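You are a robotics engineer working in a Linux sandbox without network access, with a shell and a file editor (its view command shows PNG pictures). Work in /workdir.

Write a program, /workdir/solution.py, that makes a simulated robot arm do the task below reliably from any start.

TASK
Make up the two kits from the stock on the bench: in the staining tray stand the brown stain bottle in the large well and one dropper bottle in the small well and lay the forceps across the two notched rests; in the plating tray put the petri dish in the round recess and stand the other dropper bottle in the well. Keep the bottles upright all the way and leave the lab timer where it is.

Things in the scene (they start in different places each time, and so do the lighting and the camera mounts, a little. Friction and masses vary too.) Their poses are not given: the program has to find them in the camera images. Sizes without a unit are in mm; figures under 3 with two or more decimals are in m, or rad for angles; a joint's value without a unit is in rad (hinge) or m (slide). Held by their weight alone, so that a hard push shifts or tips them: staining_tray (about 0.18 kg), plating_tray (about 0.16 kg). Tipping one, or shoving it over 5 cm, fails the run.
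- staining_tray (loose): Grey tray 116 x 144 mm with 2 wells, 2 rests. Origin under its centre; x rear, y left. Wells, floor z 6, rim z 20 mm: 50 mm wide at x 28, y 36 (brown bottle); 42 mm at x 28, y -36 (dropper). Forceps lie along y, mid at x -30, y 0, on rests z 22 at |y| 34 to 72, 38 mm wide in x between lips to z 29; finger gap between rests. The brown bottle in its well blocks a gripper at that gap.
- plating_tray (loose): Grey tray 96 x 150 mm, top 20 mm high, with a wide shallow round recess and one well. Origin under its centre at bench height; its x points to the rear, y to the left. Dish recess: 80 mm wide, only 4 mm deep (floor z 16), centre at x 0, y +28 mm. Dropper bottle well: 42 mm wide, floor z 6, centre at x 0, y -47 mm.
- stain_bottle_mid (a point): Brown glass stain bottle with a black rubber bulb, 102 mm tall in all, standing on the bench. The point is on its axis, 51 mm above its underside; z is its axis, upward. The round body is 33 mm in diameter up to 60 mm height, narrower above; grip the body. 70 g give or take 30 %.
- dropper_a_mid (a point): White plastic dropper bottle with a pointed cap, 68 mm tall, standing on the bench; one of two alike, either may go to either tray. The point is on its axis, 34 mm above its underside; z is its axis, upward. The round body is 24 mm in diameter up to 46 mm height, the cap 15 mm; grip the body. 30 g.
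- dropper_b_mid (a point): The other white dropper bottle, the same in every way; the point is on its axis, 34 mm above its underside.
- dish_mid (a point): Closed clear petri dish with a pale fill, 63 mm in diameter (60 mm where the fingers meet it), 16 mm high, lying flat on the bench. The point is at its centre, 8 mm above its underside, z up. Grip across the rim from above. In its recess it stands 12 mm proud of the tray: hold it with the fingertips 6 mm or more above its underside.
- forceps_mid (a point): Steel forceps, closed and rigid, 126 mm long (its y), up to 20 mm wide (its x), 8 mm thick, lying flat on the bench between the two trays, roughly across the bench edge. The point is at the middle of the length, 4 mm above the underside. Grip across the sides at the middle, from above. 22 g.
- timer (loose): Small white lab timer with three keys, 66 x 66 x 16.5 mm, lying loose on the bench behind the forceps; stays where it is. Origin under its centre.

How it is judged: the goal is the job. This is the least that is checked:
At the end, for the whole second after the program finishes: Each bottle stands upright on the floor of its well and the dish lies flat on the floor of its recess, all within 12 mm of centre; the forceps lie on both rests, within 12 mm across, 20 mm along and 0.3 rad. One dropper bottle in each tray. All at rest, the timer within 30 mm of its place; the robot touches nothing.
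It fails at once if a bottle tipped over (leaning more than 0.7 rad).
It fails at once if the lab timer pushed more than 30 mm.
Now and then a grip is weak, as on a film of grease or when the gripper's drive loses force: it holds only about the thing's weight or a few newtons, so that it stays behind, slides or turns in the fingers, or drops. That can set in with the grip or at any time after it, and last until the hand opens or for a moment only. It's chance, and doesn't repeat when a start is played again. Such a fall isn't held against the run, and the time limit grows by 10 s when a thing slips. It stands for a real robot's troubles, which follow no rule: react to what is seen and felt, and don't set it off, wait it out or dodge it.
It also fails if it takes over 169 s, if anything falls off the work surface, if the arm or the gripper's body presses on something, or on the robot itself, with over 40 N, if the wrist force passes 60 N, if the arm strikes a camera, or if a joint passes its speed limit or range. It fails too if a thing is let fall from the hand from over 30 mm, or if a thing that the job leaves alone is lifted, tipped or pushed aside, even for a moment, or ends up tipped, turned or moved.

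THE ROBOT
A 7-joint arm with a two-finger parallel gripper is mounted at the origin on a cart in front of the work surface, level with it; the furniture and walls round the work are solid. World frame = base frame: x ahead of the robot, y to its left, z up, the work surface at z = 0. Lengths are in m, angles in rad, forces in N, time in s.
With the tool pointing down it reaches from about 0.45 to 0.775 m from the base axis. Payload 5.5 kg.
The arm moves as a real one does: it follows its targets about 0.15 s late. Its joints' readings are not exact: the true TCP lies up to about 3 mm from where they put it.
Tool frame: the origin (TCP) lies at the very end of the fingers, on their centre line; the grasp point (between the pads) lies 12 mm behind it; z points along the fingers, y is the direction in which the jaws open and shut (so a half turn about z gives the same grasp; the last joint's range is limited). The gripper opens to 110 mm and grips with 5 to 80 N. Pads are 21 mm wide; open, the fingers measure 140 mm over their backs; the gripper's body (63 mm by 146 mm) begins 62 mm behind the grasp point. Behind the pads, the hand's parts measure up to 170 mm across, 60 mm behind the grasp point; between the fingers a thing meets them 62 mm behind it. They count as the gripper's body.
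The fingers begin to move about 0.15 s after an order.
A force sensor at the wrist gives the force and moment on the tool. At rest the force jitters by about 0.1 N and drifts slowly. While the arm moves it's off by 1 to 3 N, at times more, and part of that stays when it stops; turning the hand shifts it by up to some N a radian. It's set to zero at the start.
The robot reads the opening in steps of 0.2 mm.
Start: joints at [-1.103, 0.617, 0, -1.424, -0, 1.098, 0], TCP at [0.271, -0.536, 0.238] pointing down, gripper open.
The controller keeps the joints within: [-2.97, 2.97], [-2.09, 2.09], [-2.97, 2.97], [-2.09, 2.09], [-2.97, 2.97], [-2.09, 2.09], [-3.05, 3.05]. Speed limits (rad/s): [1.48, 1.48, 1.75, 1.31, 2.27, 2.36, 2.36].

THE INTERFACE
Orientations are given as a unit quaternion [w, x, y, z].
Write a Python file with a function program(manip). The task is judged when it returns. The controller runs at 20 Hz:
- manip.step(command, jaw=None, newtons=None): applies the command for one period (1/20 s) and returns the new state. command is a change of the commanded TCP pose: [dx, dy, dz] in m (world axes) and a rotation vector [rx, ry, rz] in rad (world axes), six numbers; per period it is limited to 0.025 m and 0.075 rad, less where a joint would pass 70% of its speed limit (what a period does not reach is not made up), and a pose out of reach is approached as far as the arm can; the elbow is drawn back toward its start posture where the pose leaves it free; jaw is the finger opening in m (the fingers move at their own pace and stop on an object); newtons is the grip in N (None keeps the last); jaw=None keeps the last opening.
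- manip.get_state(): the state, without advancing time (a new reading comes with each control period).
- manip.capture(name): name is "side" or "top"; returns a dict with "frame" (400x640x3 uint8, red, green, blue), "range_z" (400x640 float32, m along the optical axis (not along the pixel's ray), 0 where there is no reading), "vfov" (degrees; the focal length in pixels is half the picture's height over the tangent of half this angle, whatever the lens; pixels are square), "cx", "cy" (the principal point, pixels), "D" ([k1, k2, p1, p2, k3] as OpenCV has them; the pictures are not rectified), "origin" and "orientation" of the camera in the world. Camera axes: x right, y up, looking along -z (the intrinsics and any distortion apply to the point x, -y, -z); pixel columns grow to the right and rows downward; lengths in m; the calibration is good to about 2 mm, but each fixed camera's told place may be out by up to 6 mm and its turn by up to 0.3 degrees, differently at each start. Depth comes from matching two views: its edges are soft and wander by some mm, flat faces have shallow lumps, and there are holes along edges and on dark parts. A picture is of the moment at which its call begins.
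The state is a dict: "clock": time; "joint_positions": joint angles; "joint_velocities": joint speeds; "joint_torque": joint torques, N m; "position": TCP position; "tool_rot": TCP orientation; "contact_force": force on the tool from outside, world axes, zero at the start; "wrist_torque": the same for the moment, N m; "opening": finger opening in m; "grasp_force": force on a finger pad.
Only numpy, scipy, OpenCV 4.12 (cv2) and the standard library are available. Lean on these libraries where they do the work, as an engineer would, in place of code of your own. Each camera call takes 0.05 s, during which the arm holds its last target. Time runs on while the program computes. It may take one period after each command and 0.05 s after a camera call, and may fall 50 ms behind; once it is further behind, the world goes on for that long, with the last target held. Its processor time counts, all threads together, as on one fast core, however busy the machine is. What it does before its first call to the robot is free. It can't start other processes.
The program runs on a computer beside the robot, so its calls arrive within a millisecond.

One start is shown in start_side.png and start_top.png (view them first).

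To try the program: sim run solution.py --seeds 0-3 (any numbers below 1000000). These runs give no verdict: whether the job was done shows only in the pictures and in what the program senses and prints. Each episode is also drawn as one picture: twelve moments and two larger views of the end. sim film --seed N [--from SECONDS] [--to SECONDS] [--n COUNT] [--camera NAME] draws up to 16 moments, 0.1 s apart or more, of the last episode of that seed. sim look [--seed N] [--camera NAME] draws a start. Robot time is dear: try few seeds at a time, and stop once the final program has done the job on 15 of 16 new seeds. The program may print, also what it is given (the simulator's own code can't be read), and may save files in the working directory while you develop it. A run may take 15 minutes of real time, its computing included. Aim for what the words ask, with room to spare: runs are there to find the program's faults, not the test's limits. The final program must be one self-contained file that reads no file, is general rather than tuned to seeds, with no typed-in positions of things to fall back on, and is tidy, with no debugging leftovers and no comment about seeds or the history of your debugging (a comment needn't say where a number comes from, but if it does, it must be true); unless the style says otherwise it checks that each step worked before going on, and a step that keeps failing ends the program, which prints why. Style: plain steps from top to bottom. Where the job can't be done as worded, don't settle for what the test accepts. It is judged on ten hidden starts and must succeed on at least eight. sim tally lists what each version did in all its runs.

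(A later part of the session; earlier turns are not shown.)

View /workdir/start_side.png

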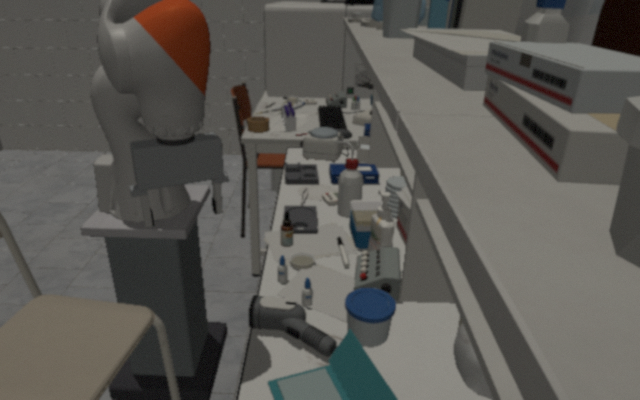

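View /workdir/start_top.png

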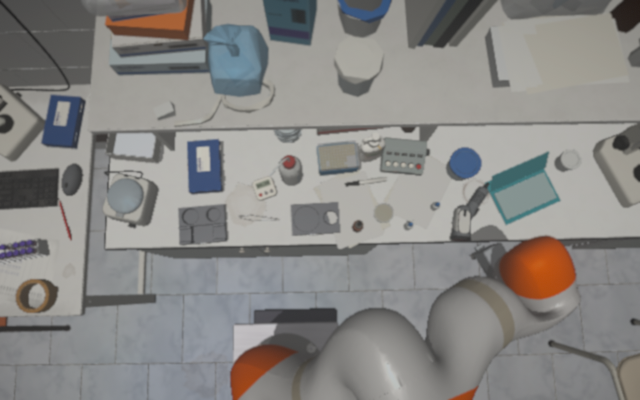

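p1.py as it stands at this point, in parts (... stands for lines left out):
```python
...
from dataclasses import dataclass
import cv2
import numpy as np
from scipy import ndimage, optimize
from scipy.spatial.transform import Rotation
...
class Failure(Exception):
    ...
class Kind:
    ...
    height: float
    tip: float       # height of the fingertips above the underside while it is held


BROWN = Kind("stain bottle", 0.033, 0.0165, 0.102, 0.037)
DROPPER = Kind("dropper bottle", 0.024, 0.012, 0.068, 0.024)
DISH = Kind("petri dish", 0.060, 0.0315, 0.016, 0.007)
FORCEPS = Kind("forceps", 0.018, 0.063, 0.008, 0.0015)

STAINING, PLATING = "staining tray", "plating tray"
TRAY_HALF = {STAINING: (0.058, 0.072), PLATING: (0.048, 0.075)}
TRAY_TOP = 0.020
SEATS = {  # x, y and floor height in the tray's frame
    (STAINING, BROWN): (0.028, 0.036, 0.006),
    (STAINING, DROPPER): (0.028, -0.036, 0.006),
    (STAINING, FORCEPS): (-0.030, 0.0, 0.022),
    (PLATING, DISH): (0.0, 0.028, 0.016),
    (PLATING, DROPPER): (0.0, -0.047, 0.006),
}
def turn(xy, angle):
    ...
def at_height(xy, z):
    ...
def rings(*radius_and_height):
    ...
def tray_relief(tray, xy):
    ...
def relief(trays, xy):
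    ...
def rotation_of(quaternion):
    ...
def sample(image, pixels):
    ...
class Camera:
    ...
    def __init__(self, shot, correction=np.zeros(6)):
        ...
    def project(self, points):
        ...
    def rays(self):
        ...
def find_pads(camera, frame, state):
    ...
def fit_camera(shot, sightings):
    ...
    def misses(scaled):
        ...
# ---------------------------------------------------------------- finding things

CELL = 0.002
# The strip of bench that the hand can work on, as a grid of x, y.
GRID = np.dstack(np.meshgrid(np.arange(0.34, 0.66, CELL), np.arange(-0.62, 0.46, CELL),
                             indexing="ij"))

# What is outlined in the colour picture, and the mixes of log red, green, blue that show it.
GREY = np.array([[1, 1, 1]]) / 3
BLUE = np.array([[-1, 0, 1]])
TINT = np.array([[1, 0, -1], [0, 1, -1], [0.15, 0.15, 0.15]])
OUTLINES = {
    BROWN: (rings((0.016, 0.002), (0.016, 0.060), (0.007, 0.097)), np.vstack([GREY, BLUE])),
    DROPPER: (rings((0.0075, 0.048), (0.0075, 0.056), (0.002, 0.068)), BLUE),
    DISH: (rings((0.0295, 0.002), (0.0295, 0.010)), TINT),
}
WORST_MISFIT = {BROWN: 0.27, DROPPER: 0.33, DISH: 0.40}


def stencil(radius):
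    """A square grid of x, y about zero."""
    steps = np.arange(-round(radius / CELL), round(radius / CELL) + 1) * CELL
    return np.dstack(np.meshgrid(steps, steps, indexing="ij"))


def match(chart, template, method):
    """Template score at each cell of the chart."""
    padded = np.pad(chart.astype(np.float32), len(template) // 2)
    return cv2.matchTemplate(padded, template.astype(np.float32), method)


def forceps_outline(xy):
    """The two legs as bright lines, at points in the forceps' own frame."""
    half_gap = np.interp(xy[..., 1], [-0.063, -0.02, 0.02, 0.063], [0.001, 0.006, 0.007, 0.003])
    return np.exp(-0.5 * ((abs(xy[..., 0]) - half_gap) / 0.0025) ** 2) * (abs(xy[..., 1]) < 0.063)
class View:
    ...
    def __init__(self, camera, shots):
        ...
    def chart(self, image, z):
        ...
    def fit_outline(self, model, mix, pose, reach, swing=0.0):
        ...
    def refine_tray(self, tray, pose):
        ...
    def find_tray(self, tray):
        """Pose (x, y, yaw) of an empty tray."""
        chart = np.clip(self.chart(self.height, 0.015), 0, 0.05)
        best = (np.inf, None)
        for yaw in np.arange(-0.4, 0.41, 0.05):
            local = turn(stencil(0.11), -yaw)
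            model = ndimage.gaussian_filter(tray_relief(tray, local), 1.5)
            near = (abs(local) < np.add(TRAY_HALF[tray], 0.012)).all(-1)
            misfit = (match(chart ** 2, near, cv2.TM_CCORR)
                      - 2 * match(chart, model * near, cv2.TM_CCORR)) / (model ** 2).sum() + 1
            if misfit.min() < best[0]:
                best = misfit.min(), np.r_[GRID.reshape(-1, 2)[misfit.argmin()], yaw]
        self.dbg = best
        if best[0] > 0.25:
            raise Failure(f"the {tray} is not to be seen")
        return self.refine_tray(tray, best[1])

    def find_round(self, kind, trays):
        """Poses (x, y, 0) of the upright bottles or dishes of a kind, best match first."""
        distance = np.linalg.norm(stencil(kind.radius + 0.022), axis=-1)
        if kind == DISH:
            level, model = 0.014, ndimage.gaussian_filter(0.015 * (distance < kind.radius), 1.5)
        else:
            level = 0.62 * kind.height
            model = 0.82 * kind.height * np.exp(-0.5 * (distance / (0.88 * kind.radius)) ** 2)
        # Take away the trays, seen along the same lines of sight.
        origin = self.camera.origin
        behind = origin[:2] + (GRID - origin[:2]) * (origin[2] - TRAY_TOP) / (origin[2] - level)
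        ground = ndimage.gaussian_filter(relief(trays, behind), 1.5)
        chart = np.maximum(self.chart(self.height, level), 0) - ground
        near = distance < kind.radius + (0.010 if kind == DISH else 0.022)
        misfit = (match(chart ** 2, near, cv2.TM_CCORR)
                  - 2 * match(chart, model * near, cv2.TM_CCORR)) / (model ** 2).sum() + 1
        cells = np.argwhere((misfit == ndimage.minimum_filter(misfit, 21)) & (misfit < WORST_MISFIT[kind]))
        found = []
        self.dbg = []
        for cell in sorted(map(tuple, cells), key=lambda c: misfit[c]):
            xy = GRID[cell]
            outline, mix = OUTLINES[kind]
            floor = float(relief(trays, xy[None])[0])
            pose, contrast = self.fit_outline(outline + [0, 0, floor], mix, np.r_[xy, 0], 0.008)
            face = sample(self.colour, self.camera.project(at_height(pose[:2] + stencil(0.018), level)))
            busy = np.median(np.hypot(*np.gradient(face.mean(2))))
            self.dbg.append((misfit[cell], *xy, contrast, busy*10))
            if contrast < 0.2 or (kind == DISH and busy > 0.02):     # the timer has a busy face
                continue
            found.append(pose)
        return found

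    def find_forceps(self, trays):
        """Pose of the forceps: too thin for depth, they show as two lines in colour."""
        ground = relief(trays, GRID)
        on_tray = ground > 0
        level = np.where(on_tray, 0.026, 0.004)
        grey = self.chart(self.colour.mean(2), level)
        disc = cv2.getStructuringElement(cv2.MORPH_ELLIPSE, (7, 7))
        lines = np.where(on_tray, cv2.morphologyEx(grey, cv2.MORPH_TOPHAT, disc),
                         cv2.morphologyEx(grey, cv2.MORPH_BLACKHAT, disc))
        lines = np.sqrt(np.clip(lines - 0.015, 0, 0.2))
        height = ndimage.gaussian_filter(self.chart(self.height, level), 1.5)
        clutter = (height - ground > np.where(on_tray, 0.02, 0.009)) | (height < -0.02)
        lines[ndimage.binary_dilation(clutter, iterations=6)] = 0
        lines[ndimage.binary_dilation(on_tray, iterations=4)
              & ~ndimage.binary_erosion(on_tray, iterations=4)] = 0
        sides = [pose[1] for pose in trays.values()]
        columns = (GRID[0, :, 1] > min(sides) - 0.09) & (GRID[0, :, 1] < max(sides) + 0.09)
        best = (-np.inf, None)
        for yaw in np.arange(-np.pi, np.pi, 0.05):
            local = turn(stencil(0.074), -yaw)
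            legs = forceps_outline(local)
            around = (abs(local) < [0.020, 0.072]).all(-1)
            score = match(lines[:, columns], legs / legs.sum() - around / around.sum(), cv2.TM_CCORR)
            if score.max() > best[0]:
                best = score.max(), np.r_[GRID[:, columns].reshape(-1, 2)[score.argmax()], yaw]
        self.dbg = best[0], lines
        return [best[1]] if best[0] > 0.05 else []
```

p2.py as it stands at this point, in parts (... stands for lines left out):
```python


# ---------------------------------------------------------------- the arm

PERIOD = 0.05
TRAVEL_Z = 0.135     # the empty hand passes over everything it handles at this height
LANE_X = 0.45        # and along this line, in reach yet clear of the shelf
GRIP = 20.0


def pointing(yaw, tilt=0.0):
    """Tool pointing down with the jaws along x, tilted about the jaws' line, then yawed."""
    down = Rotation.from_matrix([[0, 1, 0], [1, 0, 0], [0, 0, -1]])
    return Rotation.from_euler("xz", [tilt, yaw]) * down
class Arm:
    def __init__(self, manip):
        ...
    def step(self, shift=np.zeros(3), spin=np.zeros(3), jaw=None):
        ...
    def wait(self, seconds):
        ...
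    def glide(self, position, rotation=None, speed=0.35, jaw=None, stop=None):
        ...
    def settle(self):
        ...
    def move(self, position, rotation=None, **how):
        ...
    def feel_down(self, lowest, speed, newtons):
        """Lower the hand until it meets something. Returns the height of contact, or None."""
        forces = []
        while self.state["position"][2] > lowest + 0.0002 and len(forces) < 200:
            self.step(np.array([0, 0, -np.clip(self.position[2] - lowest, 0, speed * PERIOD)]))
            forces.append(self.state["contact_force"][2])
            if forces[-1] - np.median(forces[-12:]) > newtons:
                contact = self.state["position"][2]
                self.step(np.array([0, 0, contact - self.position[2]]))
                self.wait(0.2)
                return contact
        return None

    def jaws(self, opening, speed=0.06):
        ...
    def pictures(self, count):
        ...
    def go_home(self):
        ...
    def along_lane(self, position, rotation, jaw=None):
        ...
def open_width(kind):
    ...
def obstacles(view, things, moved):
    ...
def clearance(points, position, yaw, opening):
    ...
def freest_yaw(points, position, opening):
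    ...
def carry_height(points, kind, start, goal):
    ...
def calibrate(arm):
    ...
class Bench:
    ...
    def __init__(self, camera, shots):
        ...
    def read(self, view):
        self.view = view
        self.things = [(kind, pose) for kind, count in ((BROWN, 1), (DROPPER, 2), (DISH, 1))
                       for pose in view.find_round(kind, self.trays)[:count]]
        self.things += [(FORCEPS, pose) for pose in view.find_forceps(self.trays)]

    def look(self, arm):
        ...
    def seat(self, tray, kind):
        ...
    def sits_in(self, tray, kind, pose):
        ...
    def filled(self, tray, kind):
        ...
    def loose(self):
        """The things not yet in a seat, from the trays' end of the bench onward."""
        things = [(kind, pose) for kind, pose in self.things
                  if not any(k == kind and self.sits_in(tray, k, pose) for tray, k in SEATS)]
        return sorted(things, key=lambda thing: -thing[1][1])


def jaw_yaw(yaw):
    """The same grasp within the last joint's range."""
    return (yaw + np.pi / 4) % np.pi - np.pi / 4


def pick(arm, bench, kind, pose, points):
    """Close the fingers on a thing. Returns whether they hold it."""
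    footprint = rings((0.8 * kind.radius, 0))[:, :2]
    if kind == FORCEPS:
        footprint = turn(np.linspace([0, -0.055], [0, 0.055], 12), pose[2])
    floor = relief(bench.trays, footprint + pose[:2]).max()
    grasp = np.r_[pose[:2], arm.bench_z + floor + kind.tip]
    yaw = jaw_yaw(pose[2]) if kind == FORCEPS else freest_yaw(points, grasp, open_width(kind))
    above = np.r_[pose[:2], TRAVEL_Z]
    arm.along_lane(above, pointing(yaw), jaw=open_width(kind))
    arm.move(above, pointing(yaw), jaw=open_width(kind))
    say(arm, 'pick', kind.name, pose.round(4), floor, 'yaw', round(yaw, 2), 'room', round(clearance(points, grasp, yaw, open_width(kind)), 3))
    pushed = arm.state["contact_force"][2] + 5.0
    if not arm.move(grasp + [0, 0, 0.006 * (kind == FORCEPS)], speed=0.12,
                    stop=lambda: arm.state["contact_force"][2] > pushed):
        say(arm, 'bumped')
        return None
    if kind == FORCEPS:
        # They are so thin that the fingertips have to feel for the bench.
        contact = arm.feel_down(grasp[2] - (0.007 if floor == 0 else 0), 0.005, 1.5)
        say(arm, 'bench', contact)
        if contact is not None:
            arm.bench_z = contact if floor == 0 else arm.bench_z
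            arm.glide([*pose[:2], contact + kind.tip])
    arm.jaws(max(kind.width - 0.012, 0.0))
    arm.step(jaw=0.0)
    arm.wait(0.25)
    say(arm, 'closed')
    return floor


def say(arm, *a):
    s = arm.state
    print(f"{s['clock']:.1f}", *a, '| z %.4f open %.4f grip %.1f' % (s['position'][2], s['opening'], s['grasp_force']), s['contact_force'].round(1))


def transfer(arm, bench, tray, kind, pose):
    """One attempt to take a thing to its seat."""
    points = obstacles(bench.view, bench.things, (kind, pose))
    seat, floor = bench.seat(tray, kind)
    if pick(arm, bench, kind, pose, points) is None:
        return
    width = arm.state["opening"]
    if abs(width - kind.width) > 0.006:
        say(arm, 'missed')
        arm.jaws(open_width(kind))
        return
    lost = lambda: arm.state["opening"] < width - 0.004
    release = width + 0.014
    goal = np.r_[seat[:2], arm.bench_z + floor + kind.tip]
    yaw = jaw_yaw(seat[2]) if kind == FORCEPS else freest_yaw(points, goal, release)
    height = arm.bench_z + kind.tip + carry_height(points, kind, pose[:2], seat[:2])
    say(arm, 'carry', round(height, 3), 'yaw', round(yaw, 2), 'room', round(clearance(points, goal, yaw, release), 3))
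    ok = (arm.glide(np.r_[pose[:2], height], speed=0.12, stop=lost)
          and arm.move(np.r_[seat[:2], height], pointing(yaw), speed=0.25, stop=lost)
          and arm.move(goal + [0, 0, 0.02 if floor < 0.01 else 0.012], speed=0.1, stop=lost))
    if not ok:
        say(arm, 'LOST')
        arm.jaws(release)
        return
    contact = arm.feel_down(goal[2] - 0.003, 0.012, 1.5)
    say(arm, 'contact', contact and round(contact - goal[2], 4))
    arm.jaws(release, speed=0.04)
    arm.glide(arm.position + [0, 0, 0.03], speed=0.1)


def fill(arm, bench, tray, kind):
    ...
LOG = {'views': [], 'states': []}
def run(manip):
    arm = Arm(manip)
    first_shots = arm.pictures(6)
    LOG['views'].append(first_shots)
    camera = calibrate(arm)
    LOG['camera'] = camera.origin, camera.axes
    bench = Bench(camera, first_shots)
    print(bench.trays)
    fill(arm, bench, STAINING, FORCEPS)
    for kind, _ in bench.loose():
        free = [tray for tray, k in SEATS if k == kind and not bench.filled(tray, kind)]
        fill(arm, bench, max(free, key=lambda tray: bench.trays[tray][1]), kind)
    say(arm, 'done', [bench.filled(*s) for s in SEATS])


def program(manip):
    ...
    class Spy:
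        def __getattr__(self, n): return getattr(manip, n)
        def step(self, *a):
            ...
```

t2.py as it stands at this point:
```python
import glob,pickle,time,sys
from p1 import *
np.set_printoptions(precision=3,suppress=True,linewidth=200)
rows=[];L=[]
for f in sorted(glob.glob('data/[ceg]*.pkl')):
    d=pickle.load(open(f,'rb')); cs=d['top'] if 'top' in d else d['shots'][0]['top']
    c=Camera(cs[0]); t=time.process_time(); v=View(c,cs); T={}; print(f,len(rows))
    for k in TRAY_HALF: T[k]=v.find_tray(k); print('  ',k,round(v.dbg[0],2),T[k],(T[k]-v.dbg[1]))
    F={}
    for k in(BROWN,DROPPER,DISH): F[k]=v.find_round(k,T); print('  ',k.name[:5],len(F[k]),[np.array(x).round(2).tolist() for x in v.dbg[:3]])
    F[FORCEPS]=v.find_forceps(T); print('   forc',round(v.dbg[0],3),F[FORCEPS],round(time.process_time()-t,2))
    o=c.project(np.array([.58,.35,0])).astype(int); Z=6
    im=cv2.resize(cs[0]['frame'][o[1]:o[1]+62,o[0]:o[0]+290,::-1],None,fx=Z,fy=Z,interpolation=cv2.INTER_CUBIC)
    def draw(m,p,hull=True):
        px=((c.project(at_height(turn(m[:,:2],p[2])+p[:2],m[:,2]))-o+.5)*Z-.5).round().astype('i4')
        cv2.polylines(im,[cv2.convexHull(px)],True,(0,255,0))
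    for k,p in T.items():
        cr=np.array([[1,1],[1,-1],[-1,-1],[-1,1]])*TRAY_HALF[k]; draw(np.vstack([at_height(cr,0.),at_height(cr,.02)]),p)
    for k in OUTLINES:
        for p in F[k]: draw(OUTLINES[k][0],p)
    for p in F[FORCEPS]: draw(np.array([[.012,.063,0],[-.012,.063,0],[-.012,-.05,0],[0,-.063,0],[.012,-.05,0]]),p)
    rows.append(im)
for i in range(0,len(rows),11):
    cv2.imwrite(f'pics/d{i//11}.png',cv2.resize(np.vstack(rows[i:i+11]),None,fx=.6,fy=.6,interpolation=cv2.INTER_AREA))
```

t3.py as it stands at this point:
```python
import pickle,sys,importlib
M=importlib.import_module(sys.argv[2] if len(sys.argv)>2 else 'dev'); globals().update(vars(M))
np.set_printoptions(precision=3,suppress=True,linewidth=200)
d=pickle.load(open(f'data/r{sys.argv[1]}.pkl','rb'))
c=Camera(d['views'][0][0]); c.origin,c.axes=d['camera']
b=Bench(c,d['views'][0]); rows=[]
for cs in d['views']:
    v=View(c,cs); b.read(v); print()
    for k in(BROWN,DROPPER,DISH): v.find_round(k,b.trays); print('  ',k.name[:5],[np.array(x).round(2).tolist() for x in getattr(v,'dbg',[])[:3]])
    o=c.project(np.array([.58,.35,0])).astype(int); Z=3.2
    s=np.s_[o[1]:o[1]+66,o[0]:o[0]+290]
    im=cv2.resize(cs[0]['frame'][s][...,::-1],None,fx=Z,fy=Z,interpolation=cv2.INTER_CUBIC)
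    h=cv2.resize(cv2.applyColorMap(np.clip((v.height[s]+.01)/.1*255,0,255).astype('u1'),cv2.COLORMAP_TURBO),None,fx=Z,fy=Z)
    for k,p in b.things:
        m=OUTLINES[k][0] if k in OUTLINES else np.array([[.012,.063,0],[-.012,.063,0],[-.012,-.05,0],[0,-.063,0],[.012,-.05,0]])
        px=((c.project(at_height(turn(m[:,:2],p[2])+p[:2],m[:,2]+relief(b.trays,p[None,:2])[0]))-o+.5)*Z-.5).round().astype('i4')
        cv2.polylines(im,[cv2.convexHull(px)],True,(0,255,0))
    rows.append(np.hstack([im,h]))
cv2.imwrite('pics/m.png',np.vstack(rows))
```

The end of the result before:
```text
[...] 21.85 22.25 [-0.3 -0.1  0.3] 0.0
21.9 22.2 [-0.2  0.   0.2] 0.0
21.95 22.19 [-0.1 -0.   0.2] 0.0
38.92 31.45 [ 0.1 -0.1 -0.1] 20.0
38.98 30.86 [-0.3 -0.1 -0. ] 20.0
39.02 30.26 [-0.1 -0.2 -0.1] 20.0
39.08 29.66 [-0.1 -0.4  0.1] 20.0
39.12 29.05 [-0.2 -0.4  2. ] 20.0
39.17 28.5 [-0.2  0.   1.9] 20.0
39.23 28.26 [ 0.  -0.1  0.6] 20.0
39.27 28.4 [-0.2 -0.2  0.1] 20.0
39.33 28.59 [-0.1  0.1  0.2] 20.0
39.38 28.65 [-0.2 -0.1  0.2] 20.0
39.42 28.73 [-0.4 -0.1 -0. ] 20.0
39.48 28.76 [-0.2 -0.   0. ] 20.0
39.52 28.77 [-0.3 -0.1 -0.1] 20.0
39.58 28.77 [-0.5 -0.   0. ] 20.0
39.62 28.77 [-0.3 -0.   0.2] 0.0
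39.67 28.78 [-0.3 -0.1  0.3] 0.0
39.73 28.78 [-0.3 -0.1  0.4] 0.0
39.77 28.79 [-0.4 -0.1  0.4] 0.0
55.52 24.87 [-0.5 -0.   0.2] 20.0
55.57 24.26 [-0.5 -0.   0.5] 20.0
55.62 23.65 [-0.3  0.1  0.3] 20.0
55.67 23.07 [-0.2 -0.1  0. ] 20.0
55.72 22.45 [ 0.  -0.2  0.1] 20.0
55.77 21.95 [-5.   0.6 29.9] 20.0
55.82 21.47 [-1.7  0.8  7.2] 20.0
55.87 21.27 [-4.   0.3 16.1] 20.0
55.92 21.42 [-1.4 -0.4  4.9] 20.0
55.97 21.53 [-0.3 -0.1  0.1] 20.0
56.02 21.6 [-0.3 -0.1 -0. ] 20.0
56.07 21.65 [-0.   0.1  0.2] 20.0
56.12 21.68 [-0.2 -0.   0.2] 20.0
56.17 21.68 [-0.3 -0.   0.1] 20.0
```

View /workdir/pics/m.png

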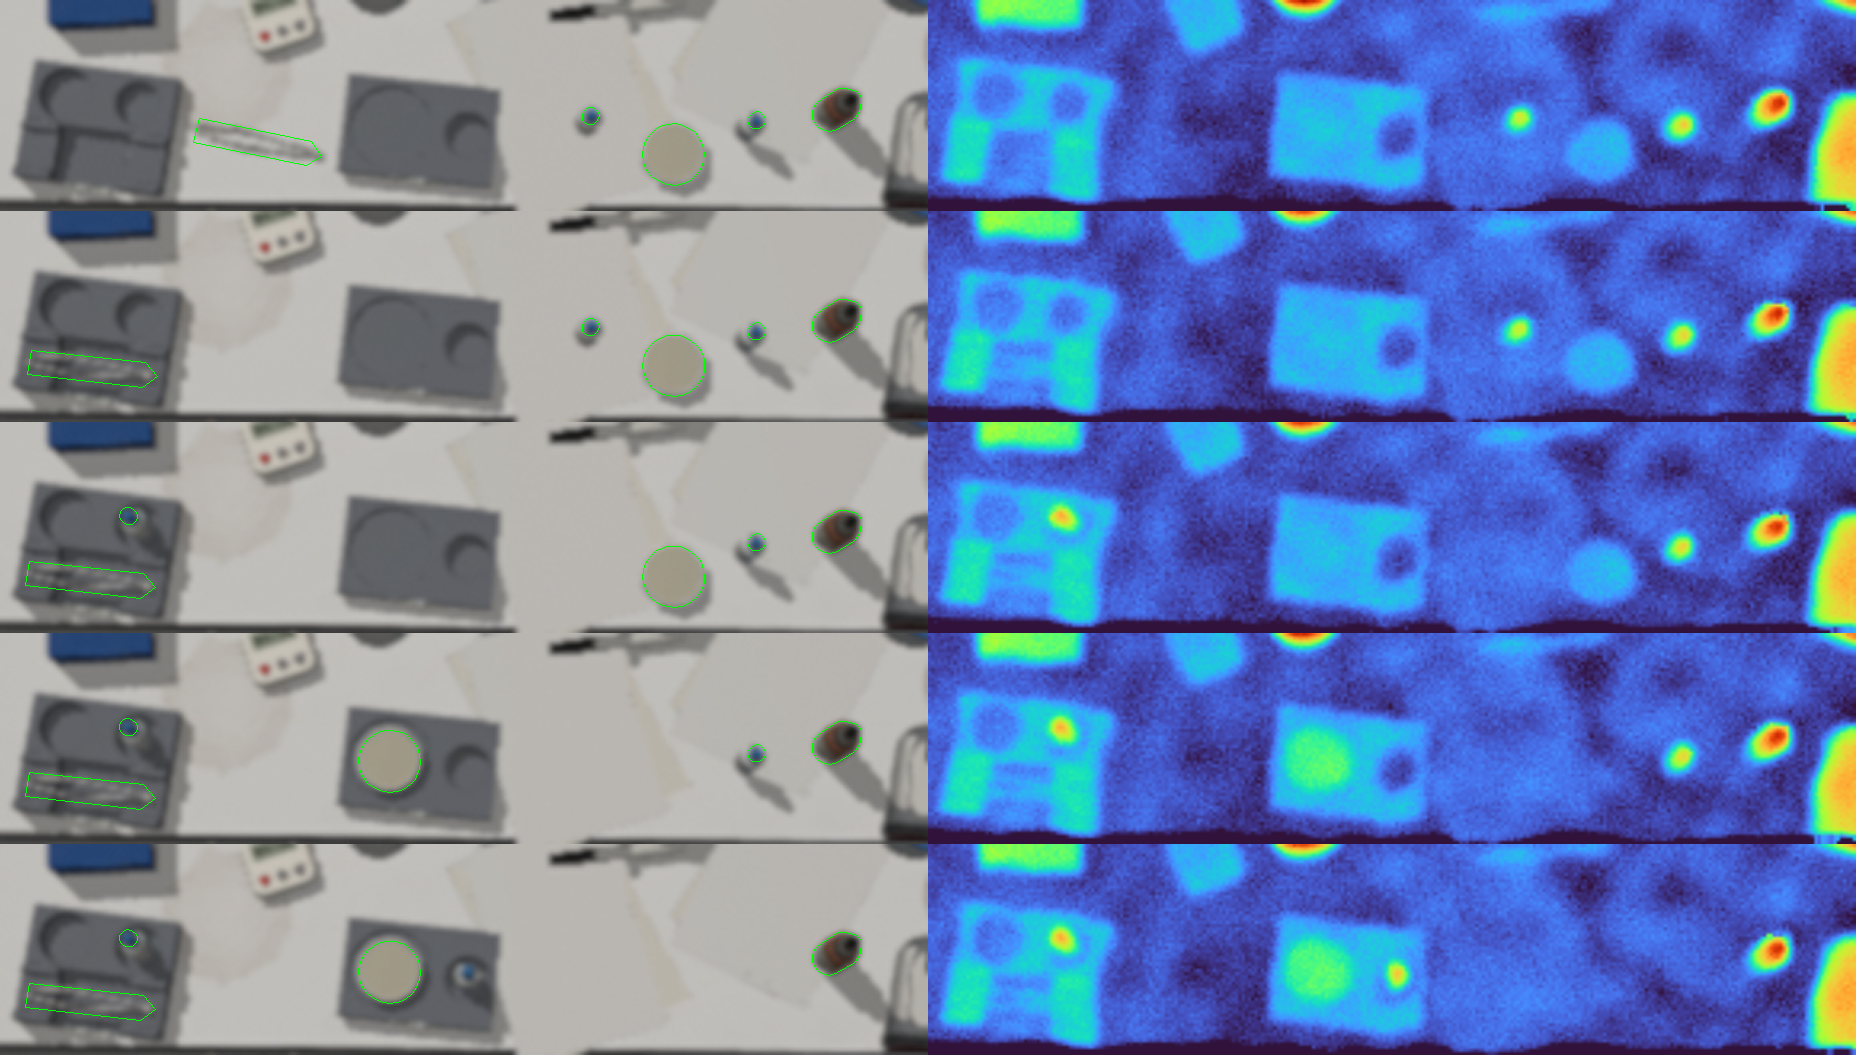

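```bash
cd /workdir; python3 - <<'E'
s=open('p1.py').read()
a=s.index("    def find_round"); b=s.index("    def find_forceps")
s=s[:a]+'''    def find_round(self, kind, trays, others):
        """Poses (x, y, 0) of the upright bottles or dishes of a kind, best match first."""
        distance = np.linalg.norm(stencil(kind.radius + 0.022), axis=-1)
        if kind == DISH:
            level, model = 0.014, ndimage.gaussian_filter(0.015 * (distance < kind.radius), 1.5)
        else:
            level = 0.62 * kind.height
            model = 0.80 * kind.height * np.exp(-0.5 * (distance / (0.85 * kind.radius)) ** 2)
        # Take away the trays, seen along the same lines of sight.
        origin = self.camera.origin
        behind = origin[:2] + (GRID - origin[:2]) * (origin[2] - TRAY_TOP) / (origin[2] - level)
        ground = relief(trays, behind)
        for other, pose in others:
            ground += DISH.height * (other == DISH) * (np.linalg.norm(behind - pose[:2], axis=-1) < DISH.radius)
        chart = np.maximum(self.chart(self.height, level), 0) - ndimage.gaussian_filter(ground, 1.5)
        misfit = misfit_chart(chart, model, distance < kind.radius + (0.010 if kind == DISH else 0.020))
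        outline, mix, worst_misfit, least_contrast = LOOKS[kind]
        cells = np.argwhere((misfit == ndimage.minimum_filter(misfit, 21)) & (misfit < worst_misfit))
        found = []
        self.dbg = []
        for cell in sorted(map(tuple, cells), key=lambda c: misfit[c]):
            xy = GRID[cell]
            if any(np.linalg.norm(xy - pose[:2]) < other.radius for other, pose in others):
                continue
            floor = relief(trays, xy[None])[0]
            pose, contrast = self.fit_outline(outline + [0, 0, floor], mix, np.r_[xy, 0], 0.008)
            face = sample(self.colour, self.camera.project(at_height(pose[:2] + stencil(0.018), level)))
            busy = np.median(np.hypot(*np.gradient(face.mean(2)))) > 0.02
            self.dbg.append((misfit[cell], *xy, contrast))
            # The timer has the size of the dish, but a busy face.
            if contrast > least_contrast and not (kind == DISH and busy):
                found.append(pose)
        return found

'''+s[b:]
a=s.index("# What is outlined"); b=s.index("def stencil")
s=s[:a]+'''# Mixes of log red, green and blue in which edges are looked for.
GREY = np.array([[1, 1, 1]]) / 3
BLUE = np.array([[-1, 0, 1]])
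TINT = np.array([[1, 0, -1], [0, 1, -1], [0.15, 0.15, 0.15]])
LOOKS = {  # the part that stands out, the mix that shows it, worst depth misfit, least contrast
    BROWN: (rings((0.016, 0.002), (0.016, 0.060), (0.007, 0.097)), np.vstack([GREY, BLUE]), 0.28, 0.3),
    DROPPER: (rings((0.0075, 0.048), (0.0075, 0.056), (0.002, 0.068)), BLUE, 0.45, 0.3),
    DISH: (rings((0.0295, 0.002), (0.0295, 0.010)), TINT, 0.40, 0.2),
}


'''+s[b:]
s=s.replace('''def match(chart, template, method):
    """Template score at each cell of the chart."""
    padded = np.pad(chart.astype(np.float32), len(template) // 2)
    return cv2.matchTemplate(padded, template.astype(np.float32), method)
''','''def correlate(chart, template):
    return cv2.filter2D(chart.astype(np.float32), -1, template.astype(np.float32),
                        borderType=cv2.BORDER_CONSTANT)


def misfit_chart(chart, model, mask):
    """Squared difference from the model about each cell: 0 for a perfect fit, 1 for bare bench."""
    return (correlate(chart ** 2, mask) - 2 * correlate(chart, model * mask)) / (model ** 2).sum() + 1
''').replace('''            misfit = (match(chart ** 2, near, cv2.TM_CCORR)
                      - 2 * match(chart, model * near, cv2.TM_CCORR)) / (model ** 2).sum() + 1
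''','''            misfit = misfit_chart(chart, model, near)
''').replace("match(lines[:, columns], legs / legs.sum() - around / around.sum(), cv2.TM_CCORR)","correlate(lines[:, columns], legs / legs.sum() - around / around.sum())")
s=s.replace('Kind("forceps", 0.018','Kind("forceps", 0.017')
open('p1.py','w').write(s)

s=open('p2.py').read()
s=s.replace("GRIP = 20.0","GRIP = 15.0")
s=s.replace('''        self.things = [(kind, pose) for kind, count in ((BROWN, 1), (DROPPER, 2), (DISH, 1))
                       for pose in view.find_round(kind, self.trays)[:count]]
''','''        self.things = []
        for kind, count in ((DISH, 1), (BROWN, 1), (DROPPER, 2)):
            poses = view.find_round(kind, self.trays, self.things)[:count]
            self.things += [(kind, pose) for pose in poses]
''')
s=s.replace("contact - self.position[2]]))","contact + 0.0004 - self.position[2]]))").replace("0.005, 1.5)","0.003, 1.2)").replace("0.006 * (kind == FORCEPS)","0.005 * (kind == FORCEPS)")
s=s.replace("    return floor\n","    return grasp[2]\n")
a=s.index("def transfer"); b=s.index("def fill(")
s=s[:a]+'''def set_down(arm, kind, height, hurry=False):
    """Lower the hand until what it holds stands on something, and let go.

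    height is where that happens if the thing has not slid in the fingers.
    """
    contact = None
    if arm.state["opening"] > 0.003:
        start = arm.state["contact_force"][2]
        slack = 0.003 if hurry else min(kind.height, 0.030)
        lower = np.r_[arm.position[:2], min(arm.position[2], height + slack)]
        if arm.glide(lower, speed=0.08, stop=lambda: arm.state["contact_force"][2] > start + 4):
            arm.wait(0.2)
            for lowest, speed in ((height + 0.002, 0.012), (height - 0.004, 0.004)):
                if contact is None:
                    contact = arm.feel_down(lowest, speed, 1.2)
    say(arm, 'contact', contact and round(contact - height, 4))
    arm.jaws(kind.width + 0.014, speed=0.04)
    arm.glide(arm.position + [0, 0, 0.02], speed=0.1)


def transfer(arm, bench, tray, kind, pose):
    """One attempt to take a thing to its seat."""
    points = obstacles(bench.view, bench.things, (kind, pose))
    seat, floor = bench.seat(tray, kind)
    grasp_z = pick(arm, bench, kind, pose, points)
    if grasp_z is None:
        return
    width = arm.state["opening"]
    if abs(width - kind.width) > 0.006:
        say(arm, 'MISSED')
        arm.jaws(open_width(kind))
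        return

    def slipping():
        return abs(arm.state["opening"] - width) > 0.002 or arm.state["grasp_force"] < 0.6 * GRIP

    on_bench = arm.bench_z + kind.tip
    goal = np.r_[seat[:2], on_bench + floor]
    yaw = jaw_yaw(seat[2]) if kind == FORCEPS else freest_yaw(points, goal, width + 0.014)
    height = on_bench + carry_height(points, kind, pose[:2], seat[:2])
    say(arm, 'carry', round(height, 3), 'yaw', round(yaw, 2), 'room', round(clearance(points, goal, yaw, width + 0.014), 3))
    if slipping() or not arm.glide(np.r_[pose[:2], height], speed=0.08, stop=slipping):
        say(arm, 'SLIP on lift')
        return set_down(arm, kind, grasp_z, hurry=True)
    if not arm.move(np.r_[seat[:2], height], pointing(yaw), speed=0.25, stop=slipping):
        say(arm, 'SLIP on the way', arm.position.round(3))
        return set_down(arm, kind, on_bench + relief(bench.trays, arm.position[None, :2])[0], hurry=True)
    set_down(arm, kind, goal[2])


'''+s[b:]
open('p2.py','w').write(s)
E
sed -i 's/v.find_round(k,T)/v.find_round(k,T,[(a,p) for a in F for p in F[a][:1]])/; s/for k in(BROWN,DROPPER,DISH)/for k in(DISH,BROWN,DROPPER)/; s/for k in OUTLINES/for k in LOOKS/; s/OUTLINES/LOOKS/g' t2.py
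sed -i 's/v.find_round(k,b.trays)/v.find_round(k,b.trays,[t for t in b.things if t[0]!=k and t[0] in(DISH,BROWN) and k!=DISH])/; s/OUTLINES/LOOKS/g' t3.py
cat p1.py p2.py > dev.py; python3 t3.py 145946; python3 t2.py > o.txt; grep -E "stain |dropp|petri" o.txt | awk '{print $1,$2}' | sort | uniq -c; grep "stain " o.txt | cut -c1-90; grep "dropp [^2]" o.txt
```

```text

   stain [[0.17, 0.48, -0.47, 0.63], [0.26, 0.52, -0.6, 0.43]]
   dropp [[0.04, 0.46, -0.38, 0.47], [0.1, 0.46, -0.23, 0.5], [0.45, 0.54, 0.08, 0.32]]
   petri [[0.08, 0.44, -0.31, 0.28], [0.13, 0.57, 0.07, 0.28], [0.32, 0.57, -0.23, 0.18]]

   stain [[0.21, 0.48, -0.47, 0.63], [0.26, 0.52, -0.6, 0.43]]
   dropp [[0.05, 0.46, -0.38, 0.47], [0.09, 0.46, -0.23, 0.49], [0.45, 0.56, 0.05, 0.09]]
   petri [[0.06, 0.44, -0.31, 0.28], [0.14, 0.57, 0.07, 0.28], [0.35, 0.57, -0.22, 0.18]]

   stain [[0.19, 0.48, -0.47, 0.63], [0.26, 0.52, -0.6, 0.44]]
   dropp [[0.07, 0.46, -0.38, 0.47], [0.11, 0.48, 0.2, 0.56], [0.42, 0.56, 0.05, 0.1]]
   petri [[0.07, 0.44, -0.31, 0.28], [0.13, 0.57, 0.07, 0.28], [0.37, 0.57, -0.22, 0.17]]

   stain [[0.16, 0.48, -0.47, 0.63], [0.26, 0.52, -0.6, 0.43]]
   dropp [[0.06, 0.46, -0.38, 0.47], [0.11, 0.48, 0.2, 0.57], [0.43, 0.56, 0.05, 0.1]]
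   petri [[0.07, 0.46, -0.04, 0.39], [0.13, 0.57, 0.07, 0.28], [0.31, 0.57, -0.23, 0.17]]

   stain [[0.18, 0.47, -0.47, 0.63], [0.26, 0.52, -0.6, 0.43]]
   dropp [[0.11, 0.48, 0.21, 0.57], [0.33, 0.45, -0.11, 0.53], [0.42, 0.56, 0.05, 0.11]]
   petri [[0.06, 0.46, -0.04, 0.39], [0.13, 0.57, 0.07, 0.28], [0.33, 0.57, -0.23, 0.18]]
     24 dropp 2
      8 dropp 3
     32 petri 1
     28 stain 1
      4 stain 2
   stain 2 [[0.1, 0.48, -0.3, 0.61], [0.26, 0.51, -0.6, 0.42]]
   stain 1 [[0.07, 0.49, -0.47, 0.62]]
   stain 1 [[0.1, 0.47, -0.38, 0.63]]
   stain 1 [[0.13, 0.45, -0.3, 0.61]]
   stain 1 [[0.09, 0.43, -0.4, 0.52]]
   stain 1 [[0.08, 0.44, -0.39, 0.67]]
   stain 1 [[0.1, 0.43, -0.3, 0.66]]
   stain 2 [[0.17, 0.47, -0.47, 0.63], [0.27, 0.51, -0.6, 0.43]]
   stain 1 [[0.08, 0.43, -0.4, 0.52]]
   stain 1 [[0.08, 0.47, -0.39, 0.63]]
   stain 1 [[0.08, 0.48, -0.39, 0.62]]
   stain 1 [[0.12, 0.41, -0.32, 0.62]]
   stain 1 [[0.1, 0.5, -0.47, 0.64]]
   stain 1 [[0.08, 0.46, -0.39, 0.64]]
   stain 1 [[0.05, 0.48, -0.38, 0.65]]
   stain 1 [[0.04, 0.48, -0.23, 0.58]]
   stain 1 [[0.07, 0.49, -0.46, 0.57]]
   stain 1 [[0.08, 0.44, -0.23, 0.6]]
   stain 1 [[0.09, 0.49, -0.47, 0.59]]
   stain 2 [[0.06, 0.5, -0.47, 0.67], [0.26, 0.52, -0.59, 0.42]]
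   stain 1 [[0.13, 0.46, -0.4, 0.6]]
   stain 1 [[0.06, 0.49, -0.39, 0.62]]
   stain 1 [[0.06, 0.47, -0.39, 0.59]]
   stain 1 [[0.12, 0.46, -0.23, 0.64]]
   stain 1 [[0.07, 0.48, -0.3, 0.64]]
   stain 1 [[0.15, 0.44, -0.31, 0.67]]
   stain 1 [[0.08, 0.47, -0.46, 0.66]]
   stain 1 [[0.15, 0.48, -0.39, 0.63]]
   stain 1 [[0.08, 0.45, -0.39, 0.67]]
   stain 2 [[0.07, 0.46, -0.22, 0.64], [0.28, 0.52, -0.6, 0.46]]
   stain 1 [[0.09, 0.49, -0.39, 0.64]]
   stain 1 [[0.08, 0.46, -0.38, 0.67]]
   dropp 3 [[0.08, 0.44, -0.38, 0.45], [0.11, 0.5, -0.46, 0.43], [0.44, 0.56, 0.09, 0.31]]
   dropp 3 [[0.05, 0.48, -0.39, 0.45], [0.08, 0.5, -0.46, 0.46], [0.43, 0.56, 0.12, 0.34]]
   dropp 3 [[0.04, 0.45, -0.39, 0.47], [0.1, 0.46, -0.23, 0.5], [0.42, 0.65, 0.41, 0.13]]
   dropp 3 [[0.14, 0.46, -0.24, 0.46], [0.15, 0.47, -0.47, 0.45], [0.45, 0.54, 0.08, 0.31]]
   dropp 3 [[0.06, 0.48, -0.23, 0.45], [0.13, 0.44, -0.39, 0.47], [0.43, 0.54, 0.1, 0.36]]
   dropp 3 [[0.05, 0.48, -0.24, 0.44], [0.07, 0.47, -0.39, 0.4], [0.44, 0.55, 0.07, 0.34]]
   dropp 3 [[0.1, 0.49, -0.31, 0.48], [0.13, 0.47, -0.23, 0.52], [0.45, 0.56, 0.08, 0.32]]
   dropp 3 [[0.06, 0.47, -0.23, 0.47], [0.1, 0.48, -0.47, 0.47], [0.45, 0.55, 0.08, 0.36]]
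```

```bash
cd /workdir; python3 - <<'E'
s=open('p1.py').read()
a=s.index("            face = sample"); b=s.index("        return found")
s=s[:a]+'''            self.dbg.append((misfit[cell], *xy, contrast))
            if contrast > least_contrast and self.has_face_of(kind, pose, floor):
                found.append(pose)
        return found

    def has_face_of(self, kind, pose, floor):
        """Tell a thing from others of its size: the dish is plain, a dropper's cap is blue."""
        top = at_height(pose[:2] + stencil(0.018), floor + 0.82 * kind.height)
        face = sample(self.colour, self.camera.project(top))
        busy = np.median(np.hypot(*np.gradient(face.mean(2)))) > 0.02
        blue = face[..., 2] - face[..., 0]
        capped = blue[7:12, 7:12].mean() - np.median(blue) > 0.12
        return {DISH: not busy, BROWN: busy and not capped, DROPPER: capped}[kind]
'''+s[b+len("        return found\n"):]
s=s.replace('''        cells = np.argwhere((misfit ==''','''        misfit[~ndimage.binary_erosion(np.ones_like(misfit), iterations=20)] = 1    # half off the chart
        cells = np.argwhere((misfit ==''').replace("0.28, 0.3)","0.32, 0.3)").replace("0.45, 0.3)","0.55, 0.3)")
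open('p1.py','w').write(s)
s=open('p2.py').read()
s=s.replace('''    fill(arm, bench, STAINING, FORCEPS)
    for kind, _ in bench.loose():
        free = [tray for tray, k in SEATS if k == kind and not bench.filled(tray, kind)]
        fill(arm, bench, max(free, key=lambda tray: bench.trays[tray][1]), kind)
''','''    for tray, kind in bench.order():
        fill(arm, bench, tray, kind)
''').replace('''

def jaw_yaw''','''
    def order(self):
        """The seats in the order to fill them.

        The forceps go first, while there is room for the hand. Then the stock nearest to the
        trays, so that none is carried over the rest; the first dropper goes to the far tray.
        """
        seats = sorted(SEATS, key=lambda seat: -self.trays[seat[0]][1])
        order = []
        for kind in [FORCEPS] + [k for k, _ in self.loose() if k != FORCEPS]:
            order.append(next(s for s in seats if s[1] == kind and s not in order))
        return order + [s for s in seats if s not in order]


def jaw_yaw''')
open('p2.py','w').write(s)
E
cat p1.py p2.py > dev.py; python3 t2.py > o.txt; grep -E "stain |dropp|petri" o.txt | awk '{print $1,$2}' | sort | uniq -c;  sim run dev.py --seeds 20-23
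```

```text
     32 dropp 2
     32 petri 1
     32 stain 1
seed 20: ran (109.8 s, 3.8 s of it while the program computed)
  peaks (forces smoothed over 0.04 s; joint_speed as a share of its limit): {'wrist_N': 15.34, 'joint_speed': 0.6}
  printed:
    cal [0.24 0.34 0.05 0.27 0.33 0.08 0.65]
    {'staining tray': array([ 0.462     , -0.09873333,  0.02      ]), 'plating tray': array([0.45996667, 0.2467    , 0.13      ])}
    12.8 pick forceps [ 0.456   0.084  -0.1916] 0.0 yaw -0.19 room 0.038 | z 0.1350 open 0.0450 grip 0.0 [ 0.3 -0.  -0.1]
    17.5 bench 0.000169883795835395 | z 0.0005 open 0.0450 grip 0.0 [ 0.3 -0.   0.1]
    19.0 closed | z 0.0017 open 0.0188 grip 15.0 [ 0.3  0.  -0.3]
    19.0 carry 0.049 yaw 0.02 room 0.006 | z 0.0017 open 0.0188 grip 15.0 [ 0.3  0.  -0.3]
    23.8 contact -0.0012 | z 0.0228 open 0.0188 grip 15.0 [ 0.3  0.2 -0.6]
    29.4 seen [[-0.0, -4.4, -11.6]] True | z 0.2375 open 0.0310 grip 0.0 [ 0.2  0.2 -0.1]
    32.0 pick dropper bottle [ 0.4541 -0.2247  0.    ] 0.0 yaw 0.0 room 0.037 | z 0.1350 open 0.0520 grip 0.0 [ 0.1  0.3 -0.1]
    35.0 closed | z 0.0242 open 0.0237 grip 15.0 [ 0.1 -0.2  0. ]
    35.0 carry 0.071 yaw 0.0 room 0.007 | z 0.0242 open 0.0237 grip 15.0 [ 0.1 -0.2  0. ]
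    43.0 contact -0.0011 | z 0.0293 open 0.0237 grip 15.0 [ 0.1  0.  -0.3]
    48.8 seen [[24.1, -668.4, -130.0], [0.7, 2.0, -130.0]] True | z 0.2375 open 0.0381 grip 0.0 [-0.1  0.  -0.1]
    51.9 pick petri dish [ 0.424  -0.3112  0.    ] 0.0 yaw 0.0 room 0.031 | z 0.1351 open 0.0880 grip 0.0 [ 0.1 -0.3 -0.2]
    55.0 closed | z 0.0072 open 0.0595 grip 15.0 [ 0.1  0.1 -0.3]
    55.0 carry 0.099 yaw 0.0 room 0.005 | z 0.0072 open 0.0595 grip 15.0 [ 0.1  0.1 -0.3]
    64.5 contact -0.0012 | z 0.0223 open 0.0595 grip 15.0 [ 0.1  0.2 -0.4]
    70.7 seen [[-2.3, -1.8, -130.0]] True | z 0.2375 open 0.0740 grip 0.0 [-0.1 -0.  -0.1]
    73.6 pick stain bottle [ 0.4293 -0.3879  0.    ] 0.0 yaw 0.0 room 0.055 | z 0.1351 open 0.0611 grip 0.0 [ 0.1 -0.1 -0.1]
    76.4 closed | z 0.0372 open 0.0322 grip 15.0 [0.1 0.2 0.1]
    76.4 carry 0.084 yaw -0.52 room 0.02 | z 0.0372 open 0.0322 grip 15.0 [0.1 0.2 0.1]
    84.7 contact -0.001 | z 0.0424 open 0.0322 grip 15.0 [ 0.1 -0.2 -1. ]
    90.5 seen [[3.0, 0.1, -20.0]] True | z 0.2375 open 0.0471 grip 0.0 [ 0.1 -0.1 -0.4]
    92.8 pick dropper bottle [ 0.49   -0.4681  0.    ] 0.0 yaw 0.0 room 0.043 | z 0.1350 open 0.0520 grip 0.0 [ 0.3 -0.2 -0.4]
    95.8 closed | z 0.0242 open 0.0237 grip 15.0 [ 0.3  0.  -0.2]
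    95.8 carry 0.071 yaw 0.0 room 0.006 | z 0.0242 open 0.0237 grip 15.0 [ 0.3  0.  -0.2]
    103.2 contact -0.001 | z 0.0294 open 0.0237 grip 15.0 [ 0.1  0.  -0.3]
    107.9 seen [[-0.2, 3.5, -20.0], [-23.1, 336.5, -20.0]] True | z 0.2375 open 0.0381 grip 0.0 [ 0.3  0.2 -0.3]
    107.9 done [True, True, True, True, True] | z 0.2375 open 0.0381 grip 0.0 [ 0.3  0.2 -0.3]
    log 148561
seed 21: ran (111.09 s, 3.54 s of it while the program computed)
  peaks (forces smoothed over 0.04 s; joint_speed as a share of its limit): {'wrist_N': 13.68, 'joint_speed': 0.6}
  printed:
    cal [0.67 0.25 0.33 0.39 0.17 0.34 0.81]
    {'staining tray': array([ 0.46753333,  0.25093333, -0.106     ]), 'plating tray': array([ 0.46553333, -0.06226667, -0.1       ])}
    12.6 pick forceps [0.458  0.084  0.1584] 0.0 yaw 0.16 room 0.042 | z 0.1350 open 0.0450 grip 0.0 [ 0.3 -0.1  0.1]
    17.0 bench 0.00015385427863087546 | z 0.0004 open 0.0450 grip 0.0 [0.1 0.1 0.3]
    18.5 closed | z 0.0015 open 0.0181 grip 14.9 [ 0.1 -0.  -0. ]
    18.5 carry 0.049 yaw -0.11 room 0.004 | z 0.0015 open 0.0181 grip 14.9 [ 0.1 -0.  -0. ]
    24.2 contact -0.0014 | z 0.0226 open 0.0181 grip 14.9 [-0.2 -0.2  0.1]
    30.2 seen [[2.3, 0.1, 14.4]] True | z 0.2375 open 0.0310 grip 0.0 [-0.1 -0.  -0. ]
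    33.0 pick petri dish [ 0.4693 -0.2301  0.    ] 0.0 yaw 0.0 room 0.035 | z 0.1351 open 0.0880 grip 0.0 [-0.2 -0.3  0.3]
    36.2 closed | z 0.0072 open 0.0595 grip 15.0 [-0.  -0.2  0.2]
    36.2 carry 0.054 yaw -0.65 room 0.002 | z 0.0072 open 0.0595 grip 15.0 [-0.  -0.2  0.2]
    42.6 contact -0.001 | z 0.0224 open 0.0595 grip 15.0 [-0.  -0.2  0. ]
    48.4 seen [[-0.1, 0.3, 100.0]] True | z 0.2375 open 0.0740 grip 0.0 [ 0.1 -0.2 -0.1]
    50.6 pick dropper bottle [ 0.4355 -0.3049  0.    ] 0.0 yaw 0.0 room 0.036 | z 0.1350 open 0.0520 grip 0.0 [-0.1 -0.3  0.2]
    53.6 closed | z 0.0241 open 0.0237 grip 15.0 [ 0.1 -0.3  0.1]
    53.6 carry 0.074 yaw 0.0 room 0.0 | z 0.0241 open 0.0237 grip 15.0 [ 0.1 -0.3  0.1]
    62.3 contact -0.0012 | z 0.0293 open 0.0237 grip 15.0 [ 0.  -0.4 -0.1]
    68.2 seen [[1.6, -681.3, 106.0], [1.4, 2.7, 106.0]] True | z 0.2375 open 0.0381 grip 0.0 [ 0.1 -0.3  0.2]
    71.1 pick stain bottle [ 0.4412 -0.382   0.    ] 0.0 yaw 0.0 room 0.06 | z 0.1351 open 0.0611 grip 0.0 [-0.  -0.4  0.1]
    73.9 closed | z 0.0372 open 0.0319 grip 15.0 [ 0.1 -0.3  0.3]
    73.9 carry 0.129 yaw 0.0 room 0.015 | z 0.0372 open 0.0319 grip 15.0 [ 0.1 -0.3  0.3]
    84.9 contact -0.001 | z 0.0424 open 0.0319 grip 15.0 [ 0.1 -0.1 -0.6]
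    91.1 seen [[0.3, 0.9, 106.0]] True | z 0.2375 open 0.0471 grip 0.0 [ 0.2 -0.2  0.3]
    94.0 pick dropper bottle [ 0.4932 -0.4693  0.    ] 0.0 yaw 0.0 room 0.037 | z 0.1351 open 0.0520 grip 0.0 [ 0.1 -0.2  0.3]
    97.0 closed | z 0.0242 open 0.0237 grip 15.0 [0.3 0.1 0.3]
    97.0 carry 0.071 yaw 0.0 room 0.007 | z 0.0242 open 0.0237 grip 15.0 [0.3 0.1 0.3]
    104.5 contact -0.001 | z 0.0294 open 0.0237 grip 15.0 [ 0.1 -0.2  0.1]
    109.2 seen [[3.0, 1.7, 100.0], [32.1, 323.7, 100.0]] True | z 0.2375 open 0.0381 grip 0.0 [0.3 0.  0.1]
    109.2 done [True, True, True, True, True] | z 0.2375 open 0.0381 grip 0.0 [0.3 0.  0.1]
    log 149573
seed 22: stopped at 54.67 s: the force at the wrist passed 60 N (54.67 s, 1.93 s of it while the program computed)
  peaks (forces smoothed over 0.04 s; joint_speed as a share of its limit): {'wrist_N': 61.31, 'joint_speed': 0.6}
  printed:
    cal [0.64 0.2  0.34 0.12 0.29 0.54 0.25]
    {'staining tray': array([ 0.46306667, -0.06483333,  0.05      ]), 'plating tray': array([0.46013333, 0.23236667, 0.094     ])}
    12.8 pick forceps [0.468  0.082  0.0084] 0.0 yaw 0.01 room 0.037 | z 0.1350 open 0.0450 grip 0.0 [-0.2 -0.2  0.3]
    17.2 bench 0.0001618125704375764 | z 0.0004 open 0.0450 grip 0.0 [-0.3 -0.1  0.1]
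    18.6 closed | z 0.0015 open 0.0170 grip 14.9 [-0.2 -0.   0. ]
    18.6 carry 0.049 yaw 0.05 room 0.008 | z 0.0015 open 0.0170 grip 14.9 [-0.2 -0.   0. ]
    23.2 contact -0.0012 | z 0.0227 open 0.0170 grip 14.9 [-0.3 -0.1  0.1]
    28.1 seen [[6.9, 0.3, -3141.6]] True | z 0.2375 open 0.0310 grip 0.0 [-0.1 -0.   0. ]
    30.6 pick dropper bottle [ 0.464  -0.2283  0.    ] 0.0 yaw 0.0 room 0.043 | z 0.1351 open 0.0520 grip 0.0 [-0.3 -0.2  0.2]
    33.6 closed | z 0.0241 open 0.0237 grip 15.0 [-0.2 -0.3  0. ]
    33.6 carry 0.071 yaw 0.0 room 0.009 | z 0.0241 open 0.0237 grip 15.0 [-0.2 -0.3  0. ]
    41.5 contact -0.001 | z 0.0294 open 0.0237 grip 15.0 [-0.3 -0.1  0.2]
    47.3 seen [[16.9, -658.8, -94.0], [1.3, 3.9, -94.0]] True | z 0.2375 open 0.0381 grip 0.0 [-0.1 -0.2  0.3]
    50.3 pick stain bottle [ 0.4443 -0.312   0.    ] 0.0 yaw 0.0 room 0.04 | z 0.1351 open 0.0611 grip 0.0 [-0.3 -0.1  0.2]
    53.2 closed | z 0.0372 open 0.0317 grip 15.0 [-0.2 -0.1  0.2]
    53.2 carry 0.084 yaw 1.05 room 0.023 | z 0.0372 open 0.0317 grip 15.0 [-0.2 -0.1  0.2]
    54.3 SLIP on the way [ 0.445 -0.31   0.084] | z 0.0838 open 0.0228 grip 6.0 [ 0.1 -0.2 -0.3]
    log 149531
seed 23: ran (112.02 s, 3.42 s of it while the program computed)
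  peaks (forces smoothed over 0.04 s; joint_speed as a share of its limit): {'wrist_N': 14.84, 'joint_speed': 0.6}
  printed:
    cal [0.36 0.44 0.17 0.2  0.1  0.03 0.17]
    {'staining tray': array([ 0.4667    ,  0.24976667, -0.106     ]), 'plating tray': array([ 0.46543333, -0.07036667, -0.08      ])}
    12.6 pick forceps [0.466  0.072  0.1084] 0.0 yaw 0.11 room 0.045 | z 0.1351 open 0.0450 grip 0.0 [ 0.1 -0.1 -0.2]
    17.0 bench 0.00013060660870473084 | z 0.0004 open 0.0450 grip 0.0 [-0.  -0.2  0.1]
    18.5 closed | z 0.0015 open 0.0172 grip 14.9 [-0.1 -0.3  0.1]
    18.5 carry 0.049 yaw -0.11 room 0.006 | z 0.0015 open 0.0172 grip 14.9 [-0.1 -0.3  0.1]
    24.2 contact -0.0012 | z 0.0227 open 0.0172 grip 14.9 [ 0.1 -0.3 -0.3]
    30.2 seen [[1.2, -0.8, 8.4]] True | z 0.2375 open 0.0310 grip 0.0 [-0.2  0.   0. ]
    32.8 pick dropper bottle [ 0.4573 -0.2287  0.    ] 0.0 yaw 0.0 room 0.048 | z 0.1351 open 0.0520 grip 0.0 [-0.1 -0.3  0.2]
    35.8 closed | z 0.0241 open 0.0237 grip 15.0 [-0.  -0.1 -0.1]
    35.8 carry 0.071 yaw 0.0 room 0.007 | z 0.0241 open 0.0237 grip 15.0 [-0.  -0.1 -0.1]
    43.8 contact -0.0011 | z 0.0293 open 0.0237 grip 15.0 [-0.2 -0.5 -0.3]
    49.7 seen [[-38.2, -522.1, 106.0], [2.2, 1.8, 106.0]] True | z 0.2375 open 0.0381 grip 0.0 [ 0.  -0.1  0.2]
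    52.8 pick dropper bottle [ 0.4525 -0.3111  0.    ] 0.0 yaw 0.0 room 0.036 | z 0.1351 open 0.0520 grip 0.0 [-0.1 -0.3  0.2]
    55.8 closed | z 0.0241 open 0.0237 grip 15.0 [ 0.1 -0.2  0.1]
    55.8 carry 0.071 yaw 0.0 room 0.01 | z 0.0241 open 0.0237 grip 15.0 [ 0.1 -0.2  0.1]
    62.4 contact -0.001 | z 0.0294 open 0.0237 grip 15.0 [ 0.1 -0.2 -0.4]
    67.1 seen [[3.0, 0.7, 80.0], [31.3, 330.0, 80.0]] True | z 0.2375 open 0.0381 grip 0.0 [ 0.2  0.1 -0.4]
    70.1 pick petri dish [ 0.4737 -0.388   0.    ] 0.0 yaw 0.0 room 0.033 | z 0.1350 open 0.0880 grip 0.0 [ 0.1 -0.2 -0.3]
    73.3 closed | z 0.0071 open 0.0595 grip 15.0 [-0.  -0.5 -0.2]
    73.3 carry 0.099 yaw -0.52 room 0.002 | z 0.0071 open 0.0595 grip 15.0 [-0.  -0.5 -0.2]
    81.4 contact -0.001 | z 0.0224 open 0.0595 grip 15.0 [-0.1 -0.4 -0.5]
    87.2 seen [[2.1, -2.5, 80.0]] True | z 0.2375 open 0.0740 grip 0.0 [ 0.  -0.2 -0.3]
    89.7 pick stain bottle [ 0.4916 -0.4667  0.    ] 0.0 yaw 0.0 room 0.045 | z 0.1350 open 0.0611 grip 0.0 [ 0.  -0.1 -0.5]
    92.6 closed | z 0.0371 open 0.0322 grip 15.0 [ 0.1 -0.3 -0.6]
    92.6 carry 0.129 yaw 0.0 room 0.014 | z 0.0371 open 0.0322 grip 15.0 [ 0.1 -0.3 -0.6]
    104.0 contact -0.001 | z 0.0424 open 0.0322 grip 15.0 [ 0.1 -0.5 -1.4]
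    110.2 seen [[0.1, -3.2, 100.0]] True | z 0.2375 open 0.0471 grip 0.0 [ 0.2 -0.2 -0.5]
    110.2 done [True, True, True, True, True] | z 0.2375 open 0.0471 grip 0.0 [ 0.2 -0.2 -0.5]
    log 148871
seed 20 drawn, picture: /workdir/pics/film_40_20.png
seed 21 drawn, picture: /workdir/pics/film_40_21.png
seed 22 drawn, picture: /workdir/pics/film_40_22.png
seed 23 drawn, picture: /workdir/pics/film_40_23.png
4 run
```

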